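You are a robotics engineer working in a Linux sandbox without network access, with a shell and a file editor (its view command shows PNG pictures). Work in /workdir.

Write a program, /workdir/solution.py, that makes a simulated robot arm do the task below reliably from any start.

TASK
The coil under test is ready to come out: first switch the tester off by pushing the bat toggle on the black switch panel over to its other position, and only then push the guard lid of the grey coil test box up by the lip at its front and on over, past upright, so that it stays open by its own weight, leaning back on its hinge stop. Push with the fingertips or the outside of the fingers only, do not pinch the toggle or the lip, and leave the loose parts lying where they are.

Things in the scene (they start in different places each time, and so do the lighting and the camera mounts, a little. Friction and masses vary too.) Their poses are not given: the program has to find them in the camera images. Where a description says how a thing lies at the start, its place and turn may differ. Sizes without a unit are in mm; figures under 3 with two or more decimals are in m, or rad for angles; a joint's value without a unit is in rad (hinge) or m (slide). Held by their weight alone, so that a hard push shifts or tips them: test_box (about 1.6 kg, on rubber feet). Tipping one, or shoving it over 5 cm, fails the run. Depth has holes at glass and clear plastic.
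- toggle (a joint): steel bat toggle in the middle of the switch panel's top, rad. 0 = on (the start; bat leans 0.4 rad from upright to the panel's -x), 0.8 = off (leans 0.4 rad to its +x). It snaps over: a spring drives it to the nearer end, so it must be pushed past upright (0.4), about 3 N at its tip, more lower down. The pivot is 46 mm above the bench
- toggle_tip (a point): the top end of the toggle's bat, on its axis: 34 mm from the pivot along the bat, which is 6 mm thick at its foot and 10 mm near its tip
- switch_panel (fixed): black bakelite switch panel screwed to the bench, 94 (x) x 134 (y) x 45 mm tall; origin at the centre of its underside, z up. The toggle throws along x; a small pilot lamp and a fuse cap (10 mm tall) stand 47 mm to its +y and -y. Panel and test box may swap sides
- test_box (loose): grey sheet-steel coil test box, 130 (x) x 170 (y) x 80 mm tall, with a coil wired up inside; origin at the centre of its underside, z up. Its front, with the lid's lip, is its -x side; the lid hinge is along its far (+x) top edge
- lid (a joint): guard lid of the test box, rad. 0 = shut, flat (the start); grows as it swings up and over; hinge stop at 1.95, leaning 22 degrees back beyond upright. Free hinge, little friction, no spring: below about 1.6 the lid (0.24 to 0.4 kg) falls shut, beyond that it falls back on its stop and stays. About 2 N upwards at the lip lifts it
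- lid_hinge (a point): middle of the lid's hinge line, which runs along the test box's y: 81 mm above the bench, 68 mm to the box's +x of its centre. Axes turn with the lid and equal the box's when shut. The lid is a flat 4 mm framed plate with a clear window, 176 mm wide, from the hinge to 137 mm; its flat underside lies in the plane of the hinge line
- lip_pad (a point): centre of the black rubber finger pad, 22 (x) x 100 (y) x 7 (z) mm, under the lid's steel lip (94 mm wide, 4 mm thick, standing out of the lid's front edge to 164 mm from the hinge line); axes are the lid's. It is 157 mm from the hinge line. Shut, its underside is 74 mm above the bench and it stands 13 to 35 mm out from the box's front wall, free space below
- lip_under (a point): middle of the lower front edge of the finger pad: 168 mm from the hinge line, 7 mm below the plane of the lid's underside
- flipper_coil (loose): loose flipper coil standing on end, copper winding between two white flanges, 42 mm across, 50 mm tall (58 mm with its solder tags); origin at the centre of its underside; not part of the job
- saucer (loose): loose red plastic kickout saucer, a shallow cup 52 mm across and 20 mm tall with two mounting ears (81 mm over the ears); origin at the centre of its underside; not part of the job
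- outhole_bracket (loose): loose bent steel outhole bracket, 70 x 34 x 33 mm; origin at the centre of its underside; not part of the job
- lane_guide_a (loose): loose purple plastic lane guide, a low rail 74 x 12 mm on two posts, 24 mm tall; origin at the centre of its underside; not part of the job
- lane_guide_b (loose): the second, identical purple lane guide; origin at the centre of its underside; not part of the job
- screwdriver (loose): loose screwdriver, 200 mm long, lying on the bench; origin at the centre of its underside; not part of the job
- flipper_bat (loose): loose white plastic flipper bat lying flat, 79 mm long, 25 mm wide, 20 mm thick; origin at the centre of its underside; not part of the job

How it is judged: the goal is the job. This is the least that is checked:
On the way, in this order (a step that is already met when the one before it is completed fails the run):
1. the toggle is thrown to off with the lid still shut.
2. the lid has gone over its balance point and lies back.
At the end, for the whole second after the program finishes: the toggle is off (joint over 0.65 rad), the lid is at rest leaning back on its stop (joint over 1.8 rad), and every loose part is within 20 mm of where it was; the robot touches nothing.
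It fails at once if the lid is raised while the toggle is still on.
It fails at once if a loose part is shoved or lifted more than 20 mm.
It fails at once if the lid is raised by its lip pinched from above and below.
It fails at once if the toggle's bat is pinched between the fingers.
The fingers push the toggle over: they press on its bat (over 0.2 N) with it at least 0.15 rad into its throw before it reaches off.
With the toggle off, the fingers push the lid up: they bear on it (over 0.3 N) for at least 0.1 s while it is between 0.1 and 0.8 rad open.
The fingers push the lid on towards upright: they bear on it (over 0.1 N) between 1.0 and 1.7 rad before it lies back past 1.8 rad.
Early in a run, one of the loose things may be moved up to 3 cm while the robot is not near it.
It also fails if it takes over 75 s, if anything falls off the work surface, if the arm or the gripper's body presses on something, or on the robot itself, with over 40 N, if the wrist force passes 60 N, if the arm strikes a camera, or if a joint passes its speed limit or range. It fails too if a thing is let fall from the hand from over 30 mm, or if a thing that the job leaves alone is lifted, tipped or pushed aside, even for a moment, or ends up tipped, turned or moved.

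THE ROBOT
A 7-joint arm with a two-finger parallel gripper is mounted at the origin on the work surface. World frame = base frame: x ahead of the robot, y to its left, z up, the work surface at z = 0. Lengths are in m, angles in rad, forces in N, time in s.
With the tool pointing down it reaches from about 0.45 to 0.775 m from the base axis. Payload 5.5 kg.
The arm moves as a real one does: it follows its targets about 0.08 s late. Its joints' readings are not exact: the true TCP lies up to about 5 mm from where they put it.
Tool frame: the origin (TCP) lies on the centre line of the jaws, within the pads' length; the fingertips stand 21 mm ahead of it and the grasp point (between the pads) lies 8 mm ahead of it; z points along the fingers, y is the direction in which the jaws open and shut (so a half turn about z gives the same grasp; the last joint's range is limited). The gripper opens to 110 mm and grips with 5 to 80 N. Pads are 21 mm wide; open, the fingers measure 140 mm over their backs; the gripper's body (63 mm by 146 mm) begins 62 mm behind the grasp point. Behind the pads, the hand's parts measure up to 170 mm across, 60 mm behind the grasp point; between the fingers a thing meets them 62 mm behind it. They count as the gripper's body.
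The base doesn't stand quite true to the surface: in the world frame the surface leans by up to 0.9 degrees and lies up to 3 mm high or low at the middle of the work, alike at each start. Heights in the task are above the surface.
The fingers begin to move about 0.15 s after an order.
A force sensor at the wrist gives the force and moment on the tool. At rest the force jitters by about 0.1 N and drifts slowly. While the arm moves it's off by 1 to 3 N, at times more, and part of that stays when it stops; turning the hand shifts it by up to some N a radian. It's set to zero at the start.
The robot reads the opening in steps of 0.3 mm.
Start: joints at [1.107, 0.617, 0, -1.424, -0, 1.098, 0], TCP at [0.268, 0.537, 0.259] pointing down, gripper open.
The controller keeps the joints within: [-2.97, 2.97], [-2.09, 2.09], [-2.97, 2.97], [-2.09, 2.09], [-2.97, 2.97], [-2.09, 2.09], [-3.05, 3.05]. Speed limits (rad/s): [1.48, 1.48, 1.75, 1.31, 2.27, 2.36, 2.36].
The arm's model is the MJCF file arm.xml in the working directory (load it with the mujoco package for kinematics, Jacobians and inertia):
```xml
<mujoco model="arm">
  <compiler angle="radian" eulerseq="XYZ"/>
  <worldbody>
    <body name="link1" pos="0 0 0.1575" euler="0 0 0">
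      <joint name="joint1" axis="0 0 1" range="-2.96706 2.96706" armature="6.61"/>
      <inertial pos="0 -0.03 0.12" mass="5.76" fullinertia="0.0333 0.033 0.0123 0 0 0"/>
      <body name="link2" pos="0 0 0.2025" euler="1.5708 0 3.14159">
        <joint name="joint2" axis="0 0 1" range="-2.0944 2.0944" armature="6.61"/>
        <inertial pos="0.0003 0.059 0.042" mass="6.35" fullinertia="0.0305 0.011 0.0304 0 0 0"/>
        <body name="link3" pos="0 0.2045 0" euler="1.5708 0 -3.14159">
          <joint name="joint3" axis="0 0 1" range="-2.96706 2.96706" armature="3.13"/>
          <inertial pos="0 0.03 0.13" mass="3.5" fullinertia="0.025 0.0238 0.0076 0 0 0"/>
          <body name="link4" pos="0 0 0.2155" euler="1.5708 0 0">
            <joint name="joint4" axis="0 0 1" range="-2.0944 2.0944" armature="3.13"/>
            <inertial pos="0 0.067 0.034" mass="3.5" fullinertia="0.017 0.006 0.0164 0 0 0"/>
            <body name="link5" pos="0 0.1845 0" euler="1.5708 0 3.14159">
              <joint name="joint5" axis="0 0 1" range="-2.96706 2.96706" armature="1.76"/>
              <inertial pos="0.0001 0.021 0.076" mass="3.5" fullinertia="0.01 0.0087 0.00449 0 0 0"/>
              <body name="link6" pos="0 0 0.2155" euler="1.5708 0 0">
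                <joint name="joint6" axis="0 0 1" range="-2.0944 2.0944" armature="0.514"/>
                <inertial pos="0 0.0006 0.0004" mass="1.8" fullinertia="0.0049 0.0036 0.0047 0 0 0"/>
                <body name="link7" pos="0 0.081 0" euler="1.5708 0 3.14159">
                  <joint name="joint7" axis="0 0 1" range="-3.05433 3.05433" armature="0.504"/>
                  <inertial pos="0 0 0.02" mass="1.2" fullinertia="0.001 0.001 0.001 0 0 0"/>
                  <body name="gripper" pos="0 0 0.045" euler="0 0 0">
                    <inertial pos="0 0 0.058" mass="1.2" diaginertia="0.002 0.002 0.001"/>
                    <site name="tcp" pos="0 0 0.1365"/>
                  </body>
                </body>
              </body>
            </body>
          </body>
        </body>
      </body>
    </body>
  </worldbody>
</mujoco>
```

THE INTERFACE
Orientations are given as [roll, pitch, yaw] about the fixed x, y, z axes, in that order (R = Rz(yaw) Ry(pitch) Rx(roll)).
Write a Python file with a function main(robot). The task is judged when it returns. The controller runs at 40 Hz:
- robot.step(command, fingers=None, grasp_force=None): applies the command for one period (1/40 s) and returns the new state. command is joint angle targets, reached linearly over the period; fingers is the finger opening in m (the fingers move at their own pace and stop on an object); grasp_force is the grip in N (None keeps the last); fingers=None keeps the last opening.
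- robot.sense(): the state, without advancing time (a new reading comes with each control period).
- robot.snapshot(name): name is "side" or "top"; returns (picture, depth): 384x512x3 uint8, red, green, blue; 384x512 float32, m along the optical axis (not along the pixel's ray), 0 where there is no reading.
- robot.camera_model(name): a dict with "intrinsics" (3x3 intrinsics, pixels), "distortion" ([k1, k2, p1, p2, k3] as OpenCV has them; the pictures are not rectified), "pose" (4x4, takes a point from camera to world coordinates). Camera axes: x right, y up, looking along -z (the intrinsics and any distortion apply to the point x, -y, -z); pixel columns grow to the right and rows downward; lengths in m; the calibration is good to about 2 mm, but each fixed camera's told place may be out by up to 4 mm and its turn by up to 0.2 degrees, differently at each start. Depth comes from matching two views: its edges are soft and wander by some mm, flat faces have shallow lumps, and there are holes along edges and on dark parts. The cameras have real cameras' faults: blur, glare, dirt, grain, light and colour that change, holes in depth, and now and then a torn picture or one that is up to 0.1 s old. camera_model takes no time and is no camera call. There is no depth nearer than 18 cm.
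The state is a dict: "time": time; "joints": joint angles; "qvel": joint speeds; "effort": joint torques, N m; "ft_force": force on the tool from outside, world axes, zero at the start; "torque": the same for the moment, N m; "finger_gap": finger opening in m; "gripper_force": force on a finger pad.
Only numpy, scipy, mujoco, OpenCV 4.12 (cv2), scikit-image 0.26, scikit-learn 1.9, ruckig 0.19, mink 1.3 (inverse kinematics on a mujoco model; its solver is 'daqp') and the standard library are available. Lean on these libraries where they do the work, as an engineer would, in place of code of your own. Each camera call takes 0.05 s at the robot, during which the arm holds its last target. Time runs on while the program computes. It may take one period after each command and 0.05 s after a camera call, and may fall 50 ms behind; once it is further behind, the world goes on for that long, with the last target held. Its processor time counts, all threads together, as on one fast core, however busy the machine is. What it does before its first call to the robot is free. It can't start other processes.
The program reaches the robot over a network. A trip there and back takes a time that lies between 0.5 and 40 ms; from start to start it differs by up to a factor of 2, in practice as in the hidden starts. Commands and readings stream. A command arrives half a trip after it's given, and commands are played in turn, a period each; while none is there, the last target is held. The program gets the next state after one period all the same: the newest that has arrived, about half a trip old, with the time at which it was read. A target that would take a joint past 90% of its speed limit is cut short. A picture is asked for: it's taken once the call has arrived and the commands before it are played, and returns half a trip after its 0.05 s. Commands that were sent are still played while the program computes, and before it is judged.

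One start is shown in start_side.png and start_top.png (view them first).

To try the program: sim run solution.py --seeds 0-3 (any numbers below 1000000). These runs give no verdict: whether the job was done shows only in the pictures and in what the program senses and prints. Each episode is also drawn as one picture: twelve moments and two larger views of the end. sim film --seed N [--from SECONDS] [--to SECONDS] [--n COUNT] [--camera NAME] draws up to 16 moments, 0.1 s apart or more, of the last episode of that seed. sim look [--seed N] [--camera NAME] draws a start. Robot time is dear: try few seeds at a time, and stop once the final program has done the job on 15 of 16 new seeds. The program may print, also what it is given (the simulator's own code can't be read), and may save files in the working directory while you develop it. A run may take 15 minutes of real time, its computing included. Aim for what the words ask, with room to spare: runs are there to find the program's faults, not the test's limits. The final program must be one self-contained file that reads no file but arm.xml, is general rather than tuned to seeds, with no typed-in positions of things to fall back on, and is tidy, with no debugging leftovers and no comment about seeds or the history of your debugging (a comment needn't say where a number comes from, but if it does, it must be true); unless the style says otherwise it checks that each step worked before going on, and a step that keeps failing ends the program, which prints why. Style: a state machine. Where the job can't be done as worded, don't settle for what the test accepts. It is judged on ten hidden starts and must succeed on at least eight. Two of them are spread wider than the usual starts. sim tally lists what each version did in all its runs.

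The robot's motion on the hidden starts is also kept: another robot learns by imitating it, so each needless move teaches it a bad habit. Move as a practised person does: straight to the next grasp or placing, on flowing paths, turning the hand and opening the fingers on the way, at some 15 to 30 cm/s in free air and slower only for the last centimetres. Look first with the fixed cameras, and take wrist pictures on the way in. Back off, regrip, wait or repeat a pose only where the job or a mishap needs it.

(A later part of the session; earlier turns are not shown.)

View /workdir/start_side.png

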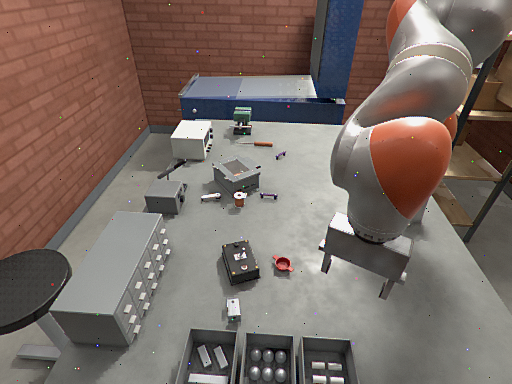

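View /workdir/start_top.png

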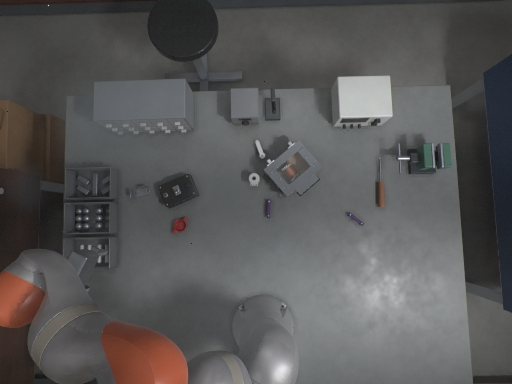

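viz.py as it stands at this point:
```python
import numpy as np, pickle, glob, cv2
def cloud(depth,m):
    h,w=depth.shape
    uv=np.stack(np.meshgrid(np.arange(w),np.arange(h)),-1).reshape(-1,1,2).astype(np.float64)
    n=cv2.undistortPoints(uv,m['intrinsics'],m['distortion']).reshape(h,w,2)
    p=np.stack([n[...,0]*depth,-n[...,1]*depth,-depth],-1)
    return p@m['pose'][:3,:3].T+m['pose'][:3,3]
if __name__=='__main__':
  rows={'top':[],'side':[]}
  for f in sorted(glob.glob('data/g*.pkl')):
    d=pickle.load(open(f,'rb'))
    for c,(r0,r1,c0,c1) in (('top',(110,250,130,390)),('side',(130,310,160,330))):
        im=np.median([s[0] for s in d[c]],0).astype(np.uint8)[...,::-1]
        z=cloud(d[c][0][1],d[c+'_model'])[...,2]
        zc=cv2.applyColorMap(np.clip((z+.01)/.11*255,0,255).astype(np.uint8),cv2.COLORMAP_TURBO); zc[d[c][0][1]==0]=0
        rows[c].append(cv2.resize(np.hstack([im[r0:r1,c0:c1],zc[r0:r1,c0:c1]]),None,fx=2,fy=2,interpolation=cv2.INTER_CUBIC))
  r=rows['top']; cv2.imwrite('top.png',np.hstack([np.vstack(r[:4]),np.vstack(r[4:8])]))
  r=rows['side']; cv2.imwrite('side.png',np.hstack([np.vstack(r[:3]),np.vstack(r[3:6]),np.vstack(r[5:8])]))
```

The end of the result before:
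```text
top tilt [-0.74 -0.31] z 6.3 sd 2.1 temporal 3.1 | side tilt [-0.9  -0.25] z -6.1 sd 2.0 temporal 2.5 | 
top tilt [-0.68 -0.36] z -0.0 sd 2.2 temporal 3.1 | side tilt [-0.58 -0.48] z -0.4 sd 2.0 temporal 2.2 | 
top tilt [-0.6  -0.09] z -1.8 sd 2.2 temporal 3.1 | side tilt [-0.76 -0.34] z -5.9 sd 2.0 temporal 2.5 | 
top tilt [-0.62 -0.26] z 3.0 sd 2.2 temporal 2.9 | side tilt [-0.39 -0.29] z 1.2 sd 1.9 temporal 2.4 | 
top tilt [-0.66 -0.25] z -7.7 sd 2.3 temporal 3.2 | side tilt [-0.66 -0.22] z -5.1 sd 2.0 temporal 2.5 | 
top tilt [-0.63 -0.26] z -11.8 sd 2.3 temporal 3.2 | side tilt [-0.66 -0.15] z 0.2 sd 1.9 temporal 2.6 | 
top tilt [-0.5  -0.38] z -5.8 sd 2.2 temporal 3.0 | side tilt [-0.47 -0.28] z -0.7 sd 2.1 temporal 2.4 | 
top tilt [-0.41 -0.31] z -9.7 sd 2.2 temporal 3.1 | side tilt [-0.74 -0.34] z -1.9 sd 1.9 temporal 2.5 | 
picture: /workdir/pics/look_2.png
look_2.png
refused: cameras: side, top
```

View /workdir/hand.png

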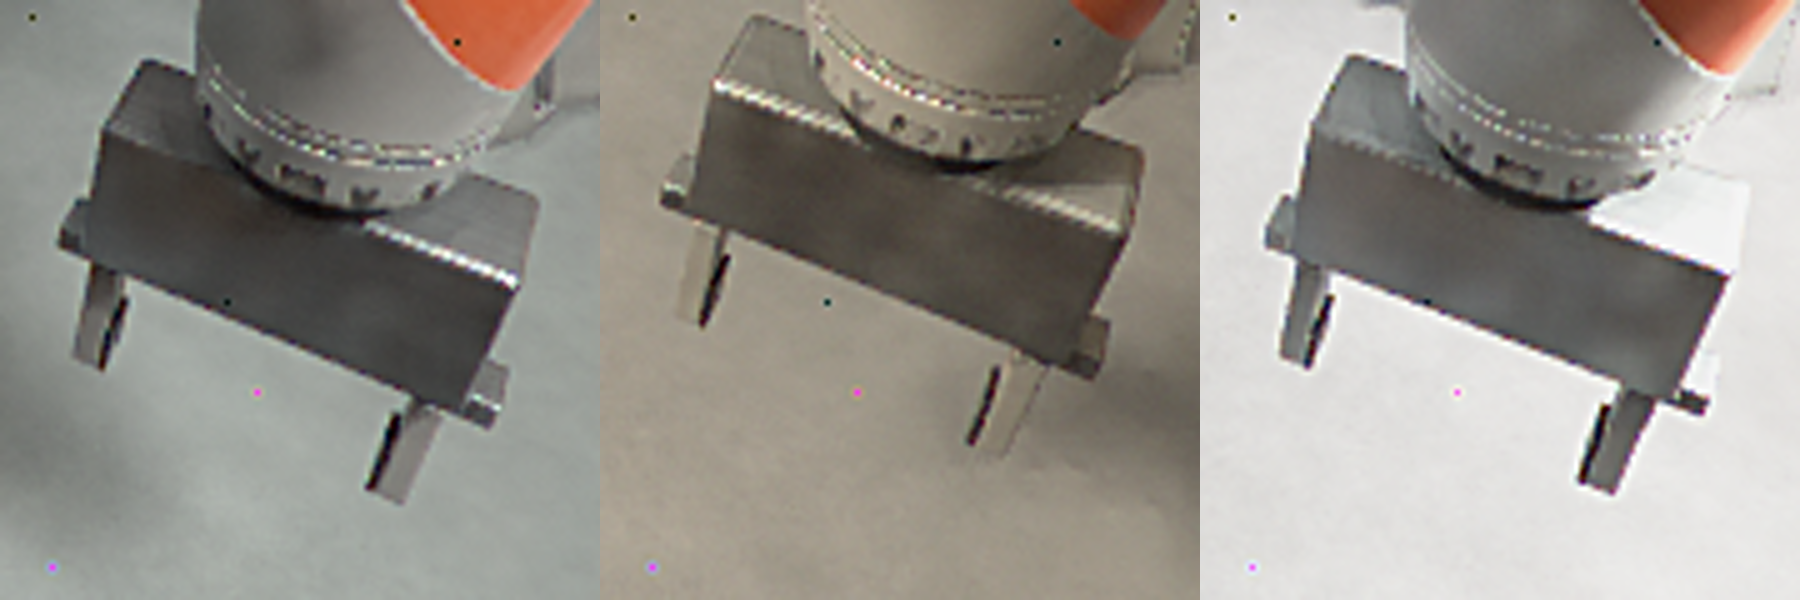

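```bash
cd /workdir; cat > v3.py <<'E'
from viz import *
from scipy import ndimage as ni
def proj(P,m):
    p=(P-m['pose'][:3,3])@m['pose'][:3,:3]*[1,-1,-1]
    return cv2.projectPoints(p.reshape(-1,3),np.zeros(3),np.zeros(3),m['intrinsics'],m['distortion'])[0].reshape(P.shape[:-1]+(2,)).astype(np.float32)
tz=lambda x,y:-.003-.0105*(x-.55)-.005*y
rb=[];rp=[]
for f in sorted(glob.glob('data/g*.pkl')):
    d=pickle.load(open(f,'rb'));V={}
    for c in ('top','side'):
        D=np.array([x[1] for x in d[c]]); D[D==0]=np.nan
        D2=np.nanmedian(D,0);D2[np.isnan(D).sum(0)>2]=np.nan
        Q=cloud(D2,d[c+'_model']);P=Q.reshape(-1,3)
        P=P[(P[:,0]>.25)&(P[:,0]<.78)&(abs(P[:,1])<.45)&(abs(P[:,2])<.03)]
        A=np.c_[P[:,0]-.55,P[:,1],np.ones(len(P))];k=np.ones(len(P),bool)
        for i in range(5):
            w=np.linalg.lstsq(A[k],P[k,2],rcond=None)[0];r=P[:,2]-A@w;k=abs(r)<2.5*r[k].std()
        H=Q[...,2]-(w[0]*(Q[...,0]-.55)+w[1]*Q[...,1]+w[2])
        V[c]=(np.median([x[0] for x in d[c]],0).astype(np.uint8)[...,::-1],H,Q,d[c+'_model'])
    im,H,Q,m=V['top']
    roi=(Q[...,0]>.35)&(Q[...,0]<.8)&(abs(Q[...,1])<.48)
    def big(M):
        l,n=ni.label(M);return l==np.argmax(np.bincount(l.ravel())[1:])+1
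    L=big(roi&(H>.07)&(H<.1)); hole=big(ni.binary_fill_holes(L)&~L)
    pan=big(ni.binary_opening(roi&(H>.03)&(H<.065),iterations=2))
    for M,h,out,half,res in((hole,.085,rb,.125,.001),(pan,.045,rp,.083,.00066)):
        cam=m['pose'][:3,3];R=cloud(np.ones_like(H),m)[M]-cam
        xy=(cam+R*((h-.003-cam[2])/R[:,2])[:,None])[:,:2];c=xy.mean(0);e=np.linalg.eigh(np.cov(xy.T))[1][:,0];e*=np.sign(e[0])
        print(h,c.round(3),np.degrees(np.arctan2(e[1],e[0])).round(1),np.sqrt(12*np.linalg.eigvalsh(np.cov(xy.T))).round(4))
        g=-(np.arange(250)-124.5)*half/125
        X,Y=np.meshgrid(g,g,indexing='ij');W=c+X[...,None]*e+Y[...,None]*[-e[1],e[0]]
        W=np.dstack([W,h+tz(W[...,0],W[...,1])]);col=[]
        for cn in V:
            uv=proj(W,V[cn][3]);col.append(cv2.remap(V[cn][0],uv,None,cv2.INTER_CUBIC))
            hh=cv2.remap(V[cn][1].astype(np.float32),uv,None,cv2.INTER_NEAREST)
            z=cv2.applyColorMap(np.clip(np.nan_to_num(hh)/(h+.025)*255,0,255).astype(np.uint8),cv2.COLORMAP_TURBO);z[np.isnan(hh)]=0;col.append(z)
        out.append(np.vstack(col))
cv2.imwrite('rb.png',np.hstack(rb));cv2.imwrite('rp.png',np.hstack(rp))
E
python v3.py 2>/dev/null
```

View /workdir/rb.png

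View /workdir/rp.png

```text
0.085 [0.559 0.211] -23.8 [0.0763 0.1098]
0.045 [ 0.597 -0.188] 15.0 [0.0859 0.1252]
0.085 [ 0.56  -0.223] -3.8 [0.0763 0.1093]
0.045 [0.675 0.078] -33.2 [0.0858 0.1229]
0.085 [ 0.602 -0.152] 19.8 [0.0758 0.1094]
0.045 [0.556 0.339] -2.4 [0.0857 0.1221]
0.085 [0.531 0.088] -35.1 [0.0764 0.1095]
0.045 [ 0.667 -0.217] -34.2 [0.0883 0.1251]
0.085 [0.612 0.174] -13.9 [0.0762 0.1079]
0.045 [ 0.583 -0.299] -28.9 [0.0852 0.1271]
0.085 [ 0.539 -0.146] -5.8 [0.0756 0.1087]
0.045 [0.636 0.177] -36.0 [0.0871 0.128 ]
0.085 [0.553 0.257] -0.9 [0.078  0.1097]
0.045 [ 0.529 -0.147] -13.3 [0.0891 0.1218]
0.085 [ 0.635 -0.107] -13.4 [0.0767 0.1087]
0.045 [0.634 0.25 ] 20.4 [0.0884 0.1216]
```

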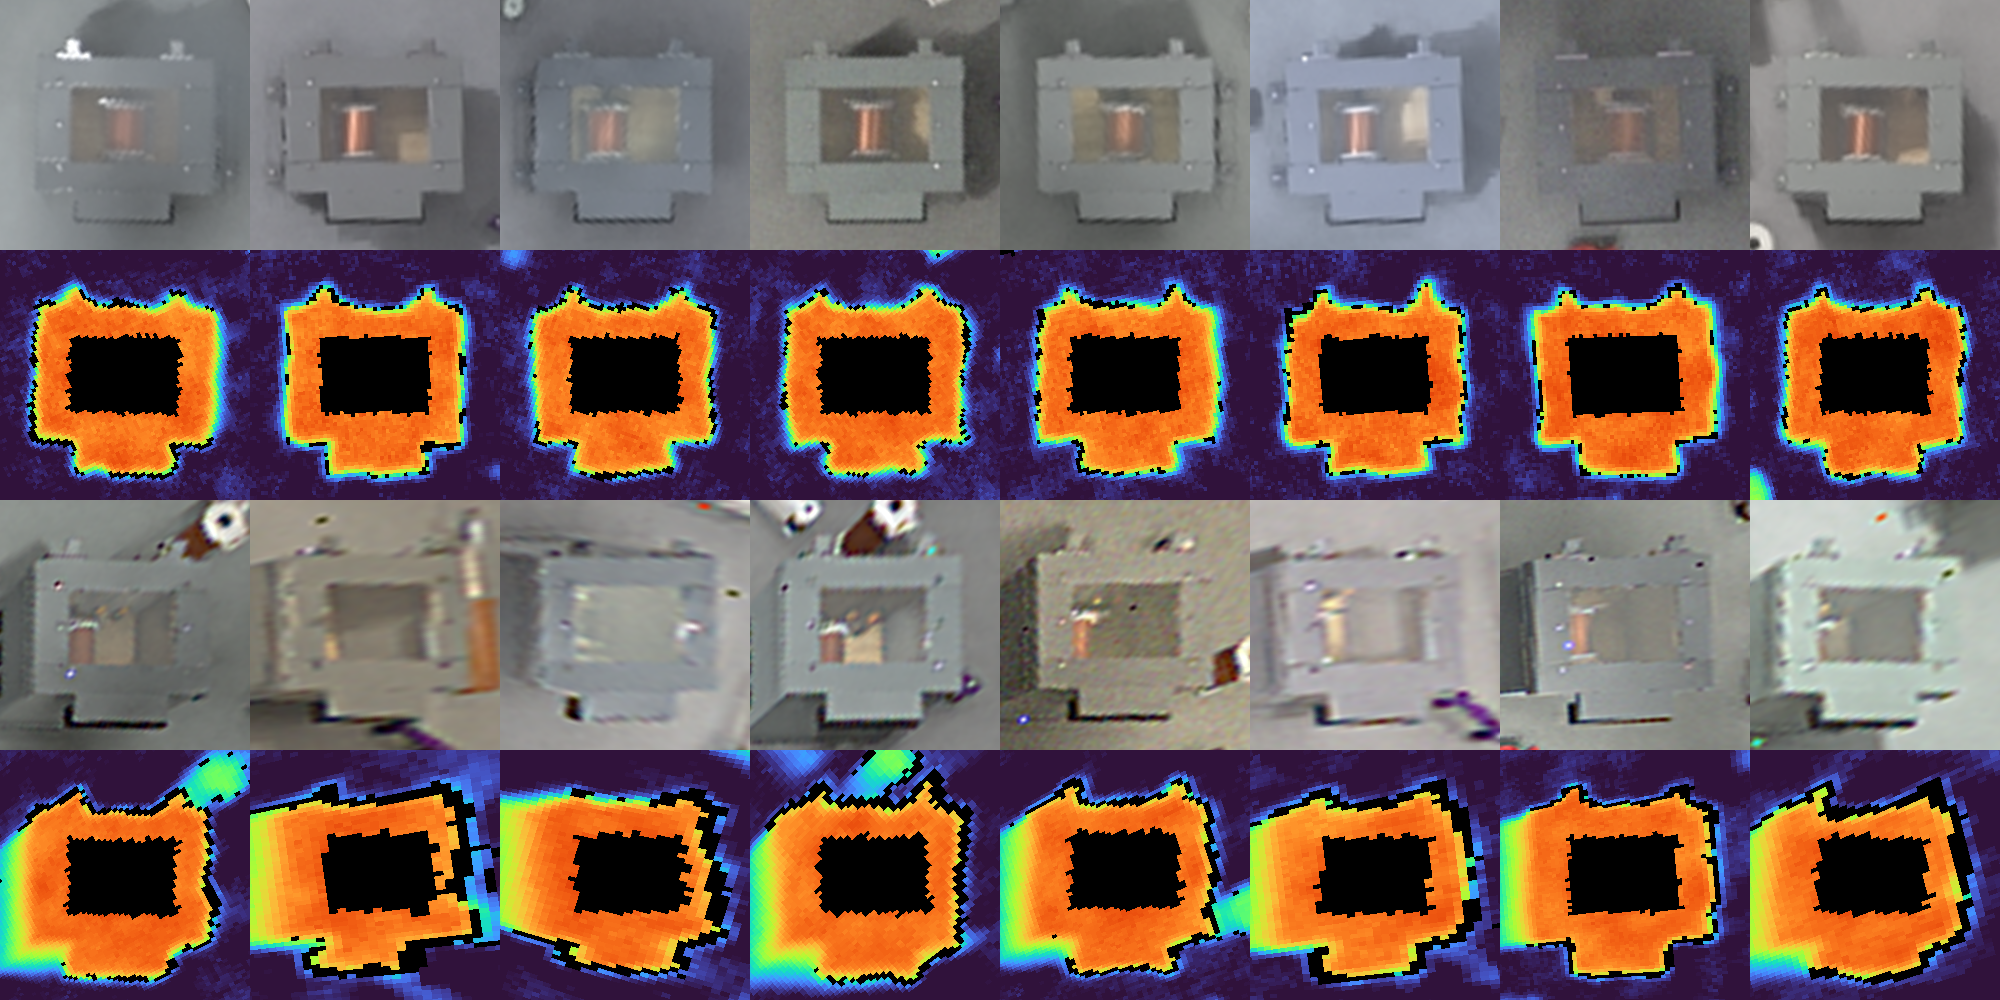

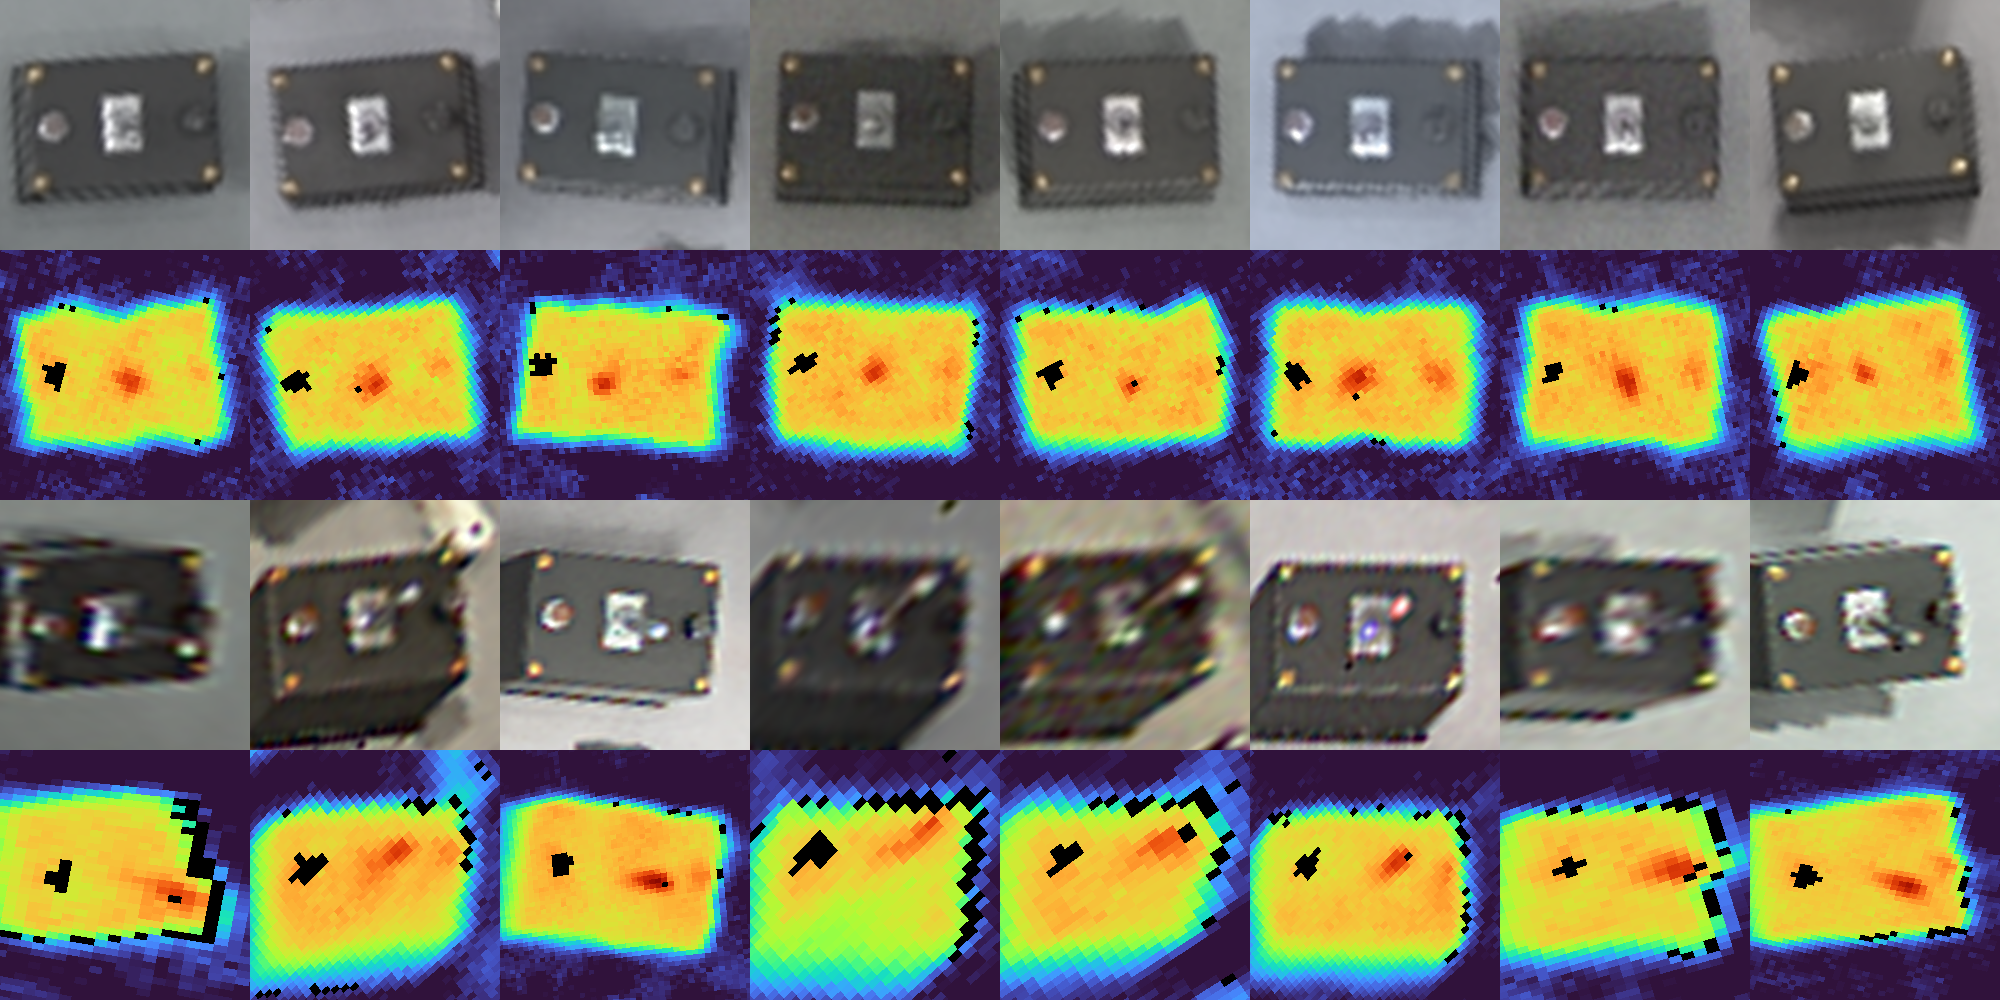

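```bash
cd /workdir; cat > replica.py <<'E'
import numpy as np, mujoco, itertools
from scipy.spatial.transform import Rotation as Rot, Slerp
XML='''<mujoco><compiler angle="radian"/><option timestep="0.002" cone="elliptic" integrator="implicitfast"/>
<default><geom friction="1.0" solref="0.006 1"/></default>
<worldbody>
<geom name="box" type="box" size=".065 .085 .04" pos="0 0 .04"/>
<body name="lid" pos=".068 0 .081"><joint name="lid" axis="0 1 0" range="0 1.95" damping="0.002"/>
<geom name="plate" type="box" size=".0685 .088 .002" pos="-.0685 0 .002" mass=".33"/>
<geom name="lip" type="box" size=".0135 .047 .002" pos="-.1505 0 .002" mass=".04"/>
<geom name="pad" type="box" size=".011 .05 .0035" pos="-.157 0 -.0035" mass=".01"/></body>
<body name="mc" mocap="true"/>
<body name="hand"><freejoint/><inertial pos="0 0 0" mass="5" diaginertia=".05 .05 .05"/>
<geom name="fing" type="box" size=".0105 .015 .037" pos="0 0 -.037"/>
<geom name="carr" type="box" size=".016 .03 .002" pos="0 0 -.073" contype="0" conaffinity="0"/>
<geom name="body" type="box" size=".0315 .073 .037" pos="0 0 -.112" contype="0" conaffinity="0"/>
</body></worldbody><contact><exclude body1="world" body2="lid"/></contact>
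<equality><weld body1="mc" body2="hand" solref="0.01 1" solimp=".95 .99 .001"/></equality></mujoco>'''
m=mujoco.MjModel.from_xml_string(XML); d=mujoco.MjData(m); G=lambda n:m.geom(n).id
def att(az,tilt,roll):
    return Rot.from_euler('ZYZ',[az,180-tilt,roll],degrees=True)
def path(az,tilt,roll,y0,r0,az1,roll1,y1,r1,drop=.018,end=1.76,n=60):
    """fingertip centre + attitude in box frame"""
    R0,R1=att(az,tilt,roll),att(az1,tilt,roll1)
    u=np.linspace(0,1,n); Rs=Slerp([0,1],Rot.concatenate([R0,R1]))(u)
    z0=.046
    a0=np.arcsin((z0-.081)/r0); a1=end-.10
    a=a0+(a1-a0)*u; r=r0+(r1-r0)*u
    P=np.c_[.068-r*np.cos(a),y0+(y1-y0)*u,.081+r*np.sin(a)]
    return P,Rs
def sim(P,Rs,e,T=2.2):
    mujoco.mj_resetData(m,d);Q=Rs.as_quat(scalar_first=True);n=len(P)
    d.qpos[1:4]=P[0]+e;d.qpos[4:]=Q[0];cl=cw=1;F=0;last=0;N=int(T/.002);rho=[];f6=np.zeros(6)
    for k in range(0,N+250,5):
        t=min(k/N,1);s=(3*t*t-2*t**3)*(n-1);i=min(int(s),n-2);w=s-i
        d.mocap_pos[0]=P[i]*(1-w)+P[i+1]*w+e;d.mocap_quat[0]=Q[i]*(1-w)+Q[i+1]*w
        mujoco.mj_step(m,d,5)
        if k%20==0:
            for a in('body','carr'):
                for b in('box','plate','lip','pad'): cl=min(cl,mujoco.mj_geomDistance(m,d,G(a),G(b),.1,None))
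            cw=min(cw,mujoco.mj_geomDistance(m,d,G('fing'),G('box'),.1,None))
            if k==0: c0=min(mujoco.mj_geomDistance(m,d,G('fing'),G(b),.1,None) for b in('pad','plate'))
        f=0
        for j in range(d.ncon):
            mujoco.mj_contactForce(m,d,j,f6);f+=np.linalg.norm(f6[:3]);last=d.qpos[0]
            rho.append(np.hypot(d.contact[j].pos[0]-.068,d.contact[j].pos[2]-.081))
        F=max(F,f)
    return dict(lid=d.qpos[0],body=cl,wall=cw,start=c0,F=F,last=last,rmin=min(rho,default=0))
E
cat > search.py <<'E'
from replica import *
from multiprocessing import Pool
import pickle
def ev(p):
    P,Rs=path(*p); r=sim(P,Rs,np.zeros(3))
    M=Rs[0].as_matrix()
    r['low']=min((P[0]+M@[x,y,-.075])[2] for x in(-.0315,.0315) for y in(-.073,.073))
    r['tiplow']=min((P[0]+M@[x,y,0])[2] for x in(-.0105,.0105) for y in(-.015,.015))
    return p,r
if __name__=='__main__':
    C=[]
    for az in (0,30,45,60,75,90):
      for tilt in (45,55,65):
        for roll in (0,-30,30,-60,60,90):
          for y0 in {0:(0,),30:(0,-.02)}.get(az,(-.015,-.03)):
            for az1 in {az,min(az,45),min(az,30)}:
                C.append((az,tilt,roll,y0,.162,az1,roll,y0,.149))
    R=Pool(4).map(ev,C)
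    for az in (0,30,45,60,75,90):
        L=[x for x in R if x[0][0]==az and x[1]['lid']>1.9]
        L.sort(key=lambda x:-min(x[1]['body'],.025)-.1*min(x[1]['low'],.075)+.00005*(x[0][0]-x[0][5]))
        for p,r in L[:12]: print(p,{k:round(float(v),3) for k,v in r.items()})
        print()
E
time OMP_NUM_THREADS=1 python search.py
```

```bash
cd /workdir; cat > v4.py <<'E'
from viz import *
d=pickle.load(open(sorted(glob.glob('data/g*.pkl'))[0],'rb'))
Hm=np.zeros((220,320))
for c in('top','side'):
    D=np.array([x[1] for x in d[c]]); D[D==0]=np.nan
    P=cloud(np.nanmedian(D,0),d[c+'_model']).reshape(-1,3);P=P[np.isfinite(P[:,0])]
    i=((1.1-P[:,0])/.005).astype(int);j=((.8-P[:,1])/.005).astype(int);k=(i>=0)&(i<220)&(j>=0)&(j<320)
    np.maximum.at(Hm,(i[k],j[k]),P[k,2])
im=cv2.resize(cv2.applyColorMap(np.clip(Hm/.25*255,0,255).astype(np.uint8),cv2.COLORMAP_TURBO),None,fx=4,fy=4,interpolation=0)
for x in np.arange(0,1.1,.1): cv2.putText(im,f'{x:.1f}',(0,int((1.1-x)/.005*4)),0,.5,(255,255,255))
for y in np.arange(-.7,.8,.1): cv2.putText(im,f'{y:.1f}',(int((.8-y)/.005*4),12),0,.5,(255,255,255))
cv2.imwrite('hm.png',im)
E
python v4.py 2>/dev/null
```

View /workdir/hm.png

```text
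(0, 45, 0, 0, 0.162, 0, 0, 0, 0.149) {'lid': 1.951, 'body': 0.0, 'wall': 0.0, 'start': 0.002, 'F': 2.726, 'last': 1.525, 'rmin': 0.155, 'low': 0.077, 'tiplow': 0.039}
(0, 55, 0, 0, 0.162, 0, 0, 0, 0.149) {'lid': 1.951, 'body': 0.0, 'wall': 0.0, 'start': 0.0, 'F': 2.428, 'last': 1.525, 'rmin': 0.156, 'low': 0.063, 'tiplow': 0.037}
(0, 45, -30, 0, 0.162, 0, -30, 0, 0.149) {'lid': 1.951, 'body': 0.0, 'wall': 0.0, 'start': -0.003, 'F': 1134.654, 'last': 1.511, 'rmin': 0.155, 'low': 0.054, 'tiplow': 0.034}
(0, 45, 30, 0, 0.162, 0, 30, 0, 0.149) {'lid': 1.951, 'body': 0.0, 'wall': 0.0, 'start': -0.003, 'F': 1134.654, 'last': 1.511, 'rmin': 0.155, 'low': 0.054, 'tiplow': 0.034}
(0, 65, 0, 0, 0.162, 0, 0, 0, 0.149) {'lid': 1.951, 'body': 0.0, 'wall': 0.0, 'start': 0.011, 'F': 2.293, 'last': 1.507, 'rmin': 0.157, 'low': 0.049, 'tiplow': 0.036}
(0, 45, 90, 0, 0.162, 0, 90, 0, 0.149) {'lid': 1.951, 'body': 0.0, 'wall': 0.0, 'start': -0.001, 'F': 1166.62, 'last': 1.503, 'rmin': 0.155, 'low': 0.047, 'tiplow': 0.035}
(0, 45, -60, 0, 0.162, 0, -60, 0, 0.149) {'lid': 1.951, 'body': 0.0, 'wall': 0.0, 'start': -0.004, 'F': 1637.816, 'last': 1.51, 'rmin': 0.154, 'low': 0.043, 'tiplow': 0.033}
(0, 45, 60, 0, 0.162, 0, 60, 0, 0.149) {'lid': 1.951, 'body': 0.0, 'wall': 0.0, 'start': -0.004, 'F': 1637.816, 'last': 1.51, 'rmin': 0.154, 'low': 0.043, 'tiplow': 0.033}
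(0, 55, -30, 0, 0.162, 0, -30, 0, 0.149) {'lid': 1.951, 'body': 0.0, 'wall': 0.016, 'start': 0.001, 'F': 2.727, 'last': 1.506, 'rmin': 0.156, 'low': 0.037, 'tiplow': 0.032}
(0, 55, 30, 0, 0.162, 0, 30, 0, 0.149) {'lid': 1.951, 'body': 0.0, 'wall': 0.016, 'start': 0.001, 'F': 2.727, 'last': 1.506, 'rmin': 0.156, 'low': 0.037, 'tiplow': 0.032}
(0, 55, 90, 0, 0.162, 0, 90, 0, 0.149) {'lid': 1.951, 'body': 0.0, 'wall': 0.0, 'start': 0.002, 'F': 2.747, 'last': 1.526, 'rmin': 0.156, 'low': 0.029, 'tiplow': 0.034}
(0, 55, -60, 0, 0.162, 0, -60, 0, 0.149) {'lid': 1.951, 'body': 0.0, 'wall': 0.0, 'start': 0.0, 'F': 6.704, 'last': 1.504, 'rmin': 0.156, 'low': 0.024, 'tiplow': 0.031}

(30, 45, 0, 0, 0.162, 30, 0, 0, 0.149) {'lid': 1.951, 'body': 0.0, 'wall': 0.0, 'start': -0.003, 'F': 1500.294, 'last': 1.495, 'rmin': 0.151, 'low': 0.077, 'tiplow': 0.039}
(30, 45, 0, -0.02, 0.162, 30, 0, -0.02, 0.149) {'lid': 1.951, 'body': 0.0, 'wall': 0.0, 'start': -0.003, 'F': 1500.294, 'last': 1.495, 'rmin': 0.151, 'low': 0.077, 'tiplow': 0.039}
(30, 55, 0, 0, 0.162, 30, 0, 0, 0.149) {'lid': 1.951, 'body': 0.0, 'wall': 0.0, 'start': 0.001, 'F': 2.721, 'last': 1.533, 'rmin': 0.151, 'low': 0.063, 'tiplow': 0.037}
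(30, 55, 0, -0.02, 0.162, 30, 0, -0.02, 0.149) {'lid': 1.951, 'body': 0.0, 'wall': 0.0, 'start': 0.0, 'F': 2.721, 'last': 1.533, 'rmin': 0.151, 'low': 0.063, 'tiplow': 0.037}
(30, 45, 30, 0, 0.162, 30, 30, 0, 0.149) {'lid': 1.951, 'body': 0.0, 'wall': 0.015, 'start': -0.001, 'F': 467.472, 'last': 1.523, 'rmin': 0.15, 'low': 0.054, 'tiplow': 0.034}
(30, 45, 30, -0.02, 0.162, 30, 30, -0.02, 0.149) {'lid': 1.951, 'body': 0.0, 'wall': 0.015, 'start': -0.001, 'F': 467.472, 'last': 1.523, 'rmin': 0.15, 'low': 0.054, 'tiplow': 0.034}
(30, 45, -30, 0, 0.162, 30, -30, 0, 0.149) {'lid': 1.951, 'body': 0.0, 'wall': 0.0, 'start': -0.005, 'F': 2624.512, 'last': 1.516, 'rmin': 0.154, 'low': 0.054, 'tiplow': 0.034}
(30, 45, -30, -0.02, 0.162, 30, -30, -0.02, 0.149) {'lid': 1.951, 'body': 0.0, 'wall': 0.0, 'start': -0.005, 'F': 2624.512, 'last': 1.516, 'rmin': 0.154, 'low': 0.054, 'tiplow': 0.034}
(30, 65, 0, 0, 0.162, 30, 0, 0, 0.149) {'lid': 1.951, 'body': 0.0, 'wall': 0.0, 'start': 0.006, 'F': 2.732, 'last': 1.498, 'rmin': 0.151, 'low': 0.049, 'tiplow': 0.036}
(30, 65, 0, -0.02, 0.162, 30, 0, -0.02, 0.149) {'lid': 1.951, 'body': 0.0, 'wall': 0.014, 'start': 0.006, 'F': 2.732, 'last': 1.498, 'rmin': 0.151, 'low': 0.049, 'tiplow': 0.036}
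(30, 45, 90, 0, 0.162, 30, 90, 0, 0.149) {'lid': 1.951, 'body': 0.0, 'wall': 0.0, 'start': -0.005, 'F': 2324.346, 'last': 1.491, 'rmin': 0.153, 'low': 0.047, 'tiplow': 0.035}
(30, 45, 90, -0.02, 0.162, 30, 90, -0.02, 0.149) {'lid': 1.951, 'body': 0.0, 'wall': 0.0, 'start': -0.005, 'F': 2324.346, 'last': 1.491, 'rmin': 0.153, 'low': 0.047, 'tiplow': 0.035}

(45, 45, 0, -0.015, 0.162, 45, 0, -0.015, 0.149) {'lid': 1.951, 'body': 0.0, 'wall': 0.0, 'start': -0.007, 'F': 4492.874, 'last': 1.489, 'rmin': 0.152, 'low': 0.077, 'tiplow': 0.039}
(45, 45, 0, -0.03, 0.162, 45, 0, -0.03, 0.149) {'lid': 1.951, 'body': 0.0, 'wall': 0.0, 'start': -0.004, 'F': 1685.039, 'last': 1.489, 'rmin': 0.152, 'low': 0.077, 'tiplow': 0.039}
(45, 45, 0, -0.015, 0.162, 30, 0, -0.015, 0.149) {'lid': 1.951, 'body': 0.0, 'wall': 0.01, 'start': -0.007, 'F': 4492.874, 'last': 1.507, 'rmin': 0.15, 'low': 0.077, 'tiplow': 0.039}
(45, 45, 0, -0.03, 0.162, 30, 0, -0.03, 0.149) {'lid': 1.951, 'body': 0.0, 'wall': 0.0, 'start': -0.004, 'F': 1685.039, 'last': 1.507, 'rmin': 0.15, 'low': 0.077, 'tiplow': 0.039}
(45, 55, 0, -0.015, 0.162, 45, 0, -0.015, 0.149) {'lid': 1.951, 'body': 0.0, 'wall': 0.0, 'start': -0.002, 'F': 1059.299, 'last': 1.511, 'rmin': 0.15, 'low': 0.063, 'tiplow': 0.037}
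(45, 55, 0, -0.03, 0.162, 45, 0, -0.03, 0.149) {'lid': 1.951, 'body': 0.0, 'wall': 0.0, 'start': 0.0, 'F': 5.075, 'last': 1.511, 'rmin': 0.15, 'low': 0.063, 'tiplow': 0.037}
(45, 55, 0, -0.015, 0.162, 30, 0, -0.015, 0.149) {'lid': 1.951, 'body': 0.0, 'wall': 0.0, 'start': -0.002, 'F': 1059.299, 'last': 1.481, 'rmin': 0.15, 'low': 0.063, 'tiplow': 0.037}
(45, 55, 0, -0.03, 0.162, 30, 0, -0.03, 0.149) {'lid': 1.951, 'body': 0.0, 'wall': 0.0, 'start': 0.0, 'F': 4.949, 'last': 1.481, 'rmin': 0.15, 'low': 0.063, 'tiplow': 0.037}
(45, 45, -30, -0.015, 0.162, 45, -30, -0.015, 0.149) {'lid': 1.951, 'body': 0.0, 'wall': 0.0, 'start': -0.008, 'F': 5119.592, 'last': 1.459, 'rmin': 0.155, 'low': 0.054, 'tiplow': 0.034}
(45, 45, -30, -0.03, 0.162, 45, -30, -0.03, 0.149) {'lid': 1.951, 'body': 0.0, 'wall': 0.0, 'start': -0.007, 'F': 6189.776, 'last': 1.459, 'rmin': 0.155, 'low': 0.054, 'tiplow': 0.034}
(45, 45, 30, -0.015, 0.162, 45, 30, -0.015, 0.149) {'lid': 1.951, 'body': 0.0, 'wall': 0.0, 'start': -0.003, 'F': 1501.622, 'last': 1.51, 'rmin': 0.147, 'low': 0.054, 'tiplow': 0.034}
(45, 45, 30, -0.03, 0.162, 45, 30, -0.03, 0.149) {'lid': 1.951, 'body': 0.0, 'wall': 0.0, 'start': -0.002, 'F': 1032.473, 'last': 1.51, 'rmin': 0.147, 'low': 0.054, 'tiplow': 0.034}

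(60, 45, 0, -0.03, 0.162, 60, 0, -0.03, 0.149) {'lid': 1.951, 'body': 0.0, 'wall': 0.0, 'start': -0.004, 'F': 1914.894, 'last': 1.434, 'rmin': 0.151, 'low': 0.077, 'tiplow': 0.039}
(60, 45, 0, -0.03, 0.162, 45, 0, -0.03, 0.149) {'lid': 1.951, 'body': 0.0, 'wall': 0.0, 'start': -0.004, 'F': 1914.894, 'last': 1.528, 'rmin': 0.151, 'low': 0.077, 'tiplow': 0.039}
(60, 55, 0, -0.03, 0.162, 60, 0, -0.03, 0.149) {'lid': 1.951, 'body': 0.0, 'wall': 0.0, 'start': -0.0, 'F': 6.655, 'last': 1.499, 'rmin': 0.152, 'low': 0.063, 'tiplow': 0.037}
(60, 45, 0, -0.03, 0.162, 30, 0, -0.03, 0.149) {'lid': 1.951, 'body': 0.0, 'wall': 0.0, 'start': -0.004, 'F': 1914.894, 'last': 1.462, 'rmin': 0.151, 'low': 0.077, 'tiplow': 0.039}
(60, 55, 0, -0.03, 0.162, 45, 0, -0.03, 0.149) {'lid': 1.951, 'body': 0.0, 'wall': 0.0, 'start': -0.0, 'F': 7.534, 'last': 1.503, 'rmin': 0.151, 'low': 0.063, 'tiplow': 0.037}
(60, 45, -30, -0.03, 0.162, 60, -30, -0.03, 0.149) {'lid': 1.951, 'body': 0.0, 'wall': 0.0, 'start': -0.007, 'F': 4916.125, 'last': 1.519, 'rmin': 0.147, 'low': 0.054, 'tiplow': 0.034}
(60, 45, 30, -0.015, 0.162, 60, 30, -0.015, 0.149) {'lid': 1.951, 'body': 0.0, 'wall': 0.0, 'start': -0.008, 'F': 3654.076, 'last': 1.489, 'rmin': 0.147, 'low': 0.054, 'tiplow': 0.034}
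(60, 45, 30, -0.03, 0.162, 60, 30, -0.03, 0.149) {'lid': 1.951, 'body': 0.0, 'wall': 0.0, 'start': -0.005, 'F': 2250.316, 'last': 1.489, 'rmin': 0.147, 'low': 0.054, 'tiplow': 0.034}
(60, 65, 0, -0.015, 0.162, 60, 0, -0.015, 0.149) {'lid': 1.951, 'body': 0.0, 'wall': 0.0, 'start': -0.0, 'F': 6.055, 'last': 1.504, 'rmin': 0.15, 'low': 0.049, 'tiplow': 0.036}
(60, 65, 0, -0.03, 0.162, 60, 0, -0.03, 0.149) {'lid': 1.951, 'body': 0.0, 'wall': 0.0, 'start': 0.0, 'F': 5.752, 'last': 1.504, 'rmin': 0.15, 'low': 0.049, 'tiplow': 0.036}
(60, 55, 0, -0.03, 0.162, 30, 0, -0.03, 0.149) {'lid': 1.951, 'body': 0.0, 'wall': 0.0, 'start': -0.0, 'F': 8.186, 'last': 1.475, 'rmin': 0.15, 'low': 0.063, 'tiplow': 0.037}
(60, 45, 90, -0.015, 0.162, 60, 90, -0.015, 0.149) {'lid': 1.951, 'body': 0.0, 'wall': 0.0, 'start': -0.011, 'F': 11244.957, 'last': 1.49, 'rmin': 0.155, 'low': 0.047, 'tiplow': 0.035}

(75, 45, 0, -0.03, 0.162, 75, 0, -0.03, 0.149) {'lid': 1.951, 'body': 0.0, 'wall': 0.0, 'start': -0.004, 'F': 1983.483, 'last': 1.53, 'rmin': 0.148, 'low': 0.077, 'tiplow': 0.039}
(75, 55, 90, -0.015, 0.162, 30, 90, -0.015, 0.149) {'lid': 1.951, 'body': 0.006, 'wall': 0.0, 'start': 0.005, 'F': 0.0, 'last': 0.0, 'rmin': 0.0, 'low': 0.029, 'tiplow': 0.034}
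(75, 55, 0, -0.03, 0.162, 75, 0, -0.03, 0.149) {'lid': 1.951, 'body': 0.0, 'wall': 0.009, 'start': -0.0, 'F': 9.668, 'last': 1.5, 'rmin': 0.152, 'low': 0.063, 'tiplow': 0.037}
(75, 45, 0, -0.03, 0.162, 45, 0, -0.03, 0.149) {'lid': 1.951, 'body': 0.0, 'wall': 0.009, 'start': -0.004, 'F': 1983.483, 'last': 1.432, 'rmin': 0.148, 'low': 0.077, 'tiplow': 0.039}
(75, 45, -30, -0.03, 0.162, 75, -30, -0.03, 0.149) {'lid': 1.951, 'body': 0.0, 'wall': 0.0, 'start': -0.007, 'F': 3878.38, 'last': 1.484, 'rmin': 0.146, 'low': 0.054, 'tiplow': 0.034}
(75, 45, 30, -0.03, 0.162, 75, 30, -0.03, 0.149) {'lid': 1.951, 'body': 0.0, 'wall': 0.0, 'start': -0.007, 'F': 3277.166, 'last': 1.447, 'rmin': 0.147, 'low': 0.054, 'tiplow': 0.034}
(75, 45, 0, -0.03, 0.162, 30, 0, -0.03, 0.149) {'lid': 1.951, 'body': 0.0, 'wall': 0.0, 'start': -0.004, 'F': 1983.483, 'last': 1.445, 'rmin': 0.148, 'low': 0.077, 'tiplow': 0.039}
(75, 65, 0, -0.03, 0.162, 75, 0, -0.03, 0.149) {'lid': 1.951, 'body': 0.0, 'wall': 0.0, 'start': 0.005, 'F': 4.37, 'last': 1.498, 'rmin': 0.151, 'low': 0.049, 'tiplow': 0.036}
(75, 55, 0, -0.03, 0.162, 45, 0, -0.03, 0.149) {'lid': 1.951, 'body': 0.0, 'wall': 0.0, 'start': -0.0, 'F': 9.345, 'last': 1.476, 'rmin': 0.151, 'low': 0.063, 'tiplow': 0.037}
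(75, 65, 0, -0.015, 0.162, 75, 0, -0.015, 0.149) {'lid': 1.951, 'body': -0.001, 'wall': 0.0, 'start': -0.0, 'F': 5.813, 'last': 1.498, 'rmin': 0.154, 'low': 0.049, 'tiplow': 0.036}
(75, 45, 60, -0.015, 0.162, 75, 60, -0.015, 0.149) {'lid': 1.951, 'body': 0.0, 'wall': 0.0, 'start': -0.011, 'F': 14885.197, 'last': 1.5, 'rmin': 0.146, 'low': 0.043, 'tiplow': 0.033}
(75, 55, 0, -0.03, 0.162, 30, 0, -0.03, 0.149) {'lid': 1.951, 'body': 0.0, 'wall': 0.0, 'start': -0.0, 'F': 10.982, 'last': 1.458, 'rmin': 0.15, 'low': 0.063, 'tiplow': 0.037}

(90, 55, 0, -0.03, 0.162, 90, 0, -0.03, 0.149) {'lid': 1.951, 'body': 0.0, 'wall': 0.0, 'start': 0.0, 'F': 10.095, 'last': 1.533, 'rmin': 0.146, 'low': 0.063, 'tiplow': 0.037}
(90, 65, 0, -0.03, 0.162, 90, 0, -0.03, 0.149) {'lid': 1.951, 'body': 0.0, 'wall': 0.0, 'start': 0.006, 'F': 5.86, 'last': 1.498, 'rmin': 0.146, 'low': 0.049, 'tiplow': 0.036}
(90, 55, 0, -0.03, 0.162, 45, 0, -0.03, 0.149) {'lid': 1.951, 'body': 0.0, 'wall': 0.0, 'start': 0.0, 'F': 8.984, 'last': 1.488, 'rmin': 0.146, 'low': 0.063, 'tiplow': 0.037}
(90, 55, 0, -0.03, 0.162, 30, 0, -0.03, 0.149) {'lid': 1.951, 'body': 0.0, 'wall': 0.0, 'start': 0.0, 'F': 10.598, 'last': 1.489, 'rmin': 0.146, 'low': 0.063, 'tiplow': 0.037}
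(90, 65, 0, -0.03, 0.162, 45, 0, -0.03, 0.149) {'lid': 1.951, 'body': 0.0, 'wall': 0.01, 'start': 0.006, 'F': 5.301, 'last': 1.453, 'rmin': 0.146, 'low': 0.049, 'tiplow': 0.036}
(90, 45, 60, -0.03, 0.162, 90, 60, -0.03, 0.149) {'lid': 1.951, 'body': -0.002, 'wall': 0.0, 'start': -0.006, 'F': 2630.511, 'last': 1.435, 'rmin': 0.154, 'low': 0.043, 'tiplow': 0.033}
(90, 55, 60, -0.03, 0.162, 90, 60, -0.03, 0.149) {'lid': 1.951, 'body': -0.0, 'wall': 0.0, 'start': 0.002, 'F': 70.017, 'last': 1.502, 'rmin': 0.149, 'low': 0.024, 'tiplow': 0.031}
(90, 65, -30, -0.03, 0.162, 90, -30, -0.03, 0.149) {'lid': 1.951, 'body': 0.0, 'wall': 0.0, 'start': 0.0, 'F': 6.987, 'last': 1.494, 'rmin': 0.15, 'low': 0.02, 'tiplow': 0.031}
(90, 65, 30, -0.03, 0.162, 90, 30, -0.03, 0.149) {'lid': 1.951, 'body': 0.0, 'wall': 0.0, 'start': 0.0, 'F': 6.664, 'last': 1.426, 'rmin': 0.146, 'low': 0.02, 'tiplow': 0.031}
(90, 65, 0, -0.03, 0.162, 30, 0, -0.03, 0.149) {'lid': 1.951, 'body': 0.0, 'wall': 0.0, 'start': 0.006, 'F': 5.459, 'last': 1.508, 'rmin': 0.146, 'low': 0.049, 'tiplow': 0.036}
(90, 65, 90, -0.03, 0.162, 90, 90, -0.03, 0.149) {'lid': 1.951, 'body': 0.0, 'wall': 0.0, 'start': 0.0, 'F': 6.425, 'last': 1.531, 'rmin': 0.148, 'low': 0.012, 'tiplow': 0.032}
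(90, 55, 30, -0.03, 0.162, 90, 30, -0.03, 0.149) {'lid': 1.951, 'body': -0.003, 'wall': 0.0, 'start': 0.002, 'F': 57.482, 'last': 1.479, 'rmin': 0.149, 'low': 0.037, 'tiplow': 0.032}


real	0m2.781s
user	0m7.480s
sys	0m0.230s
```

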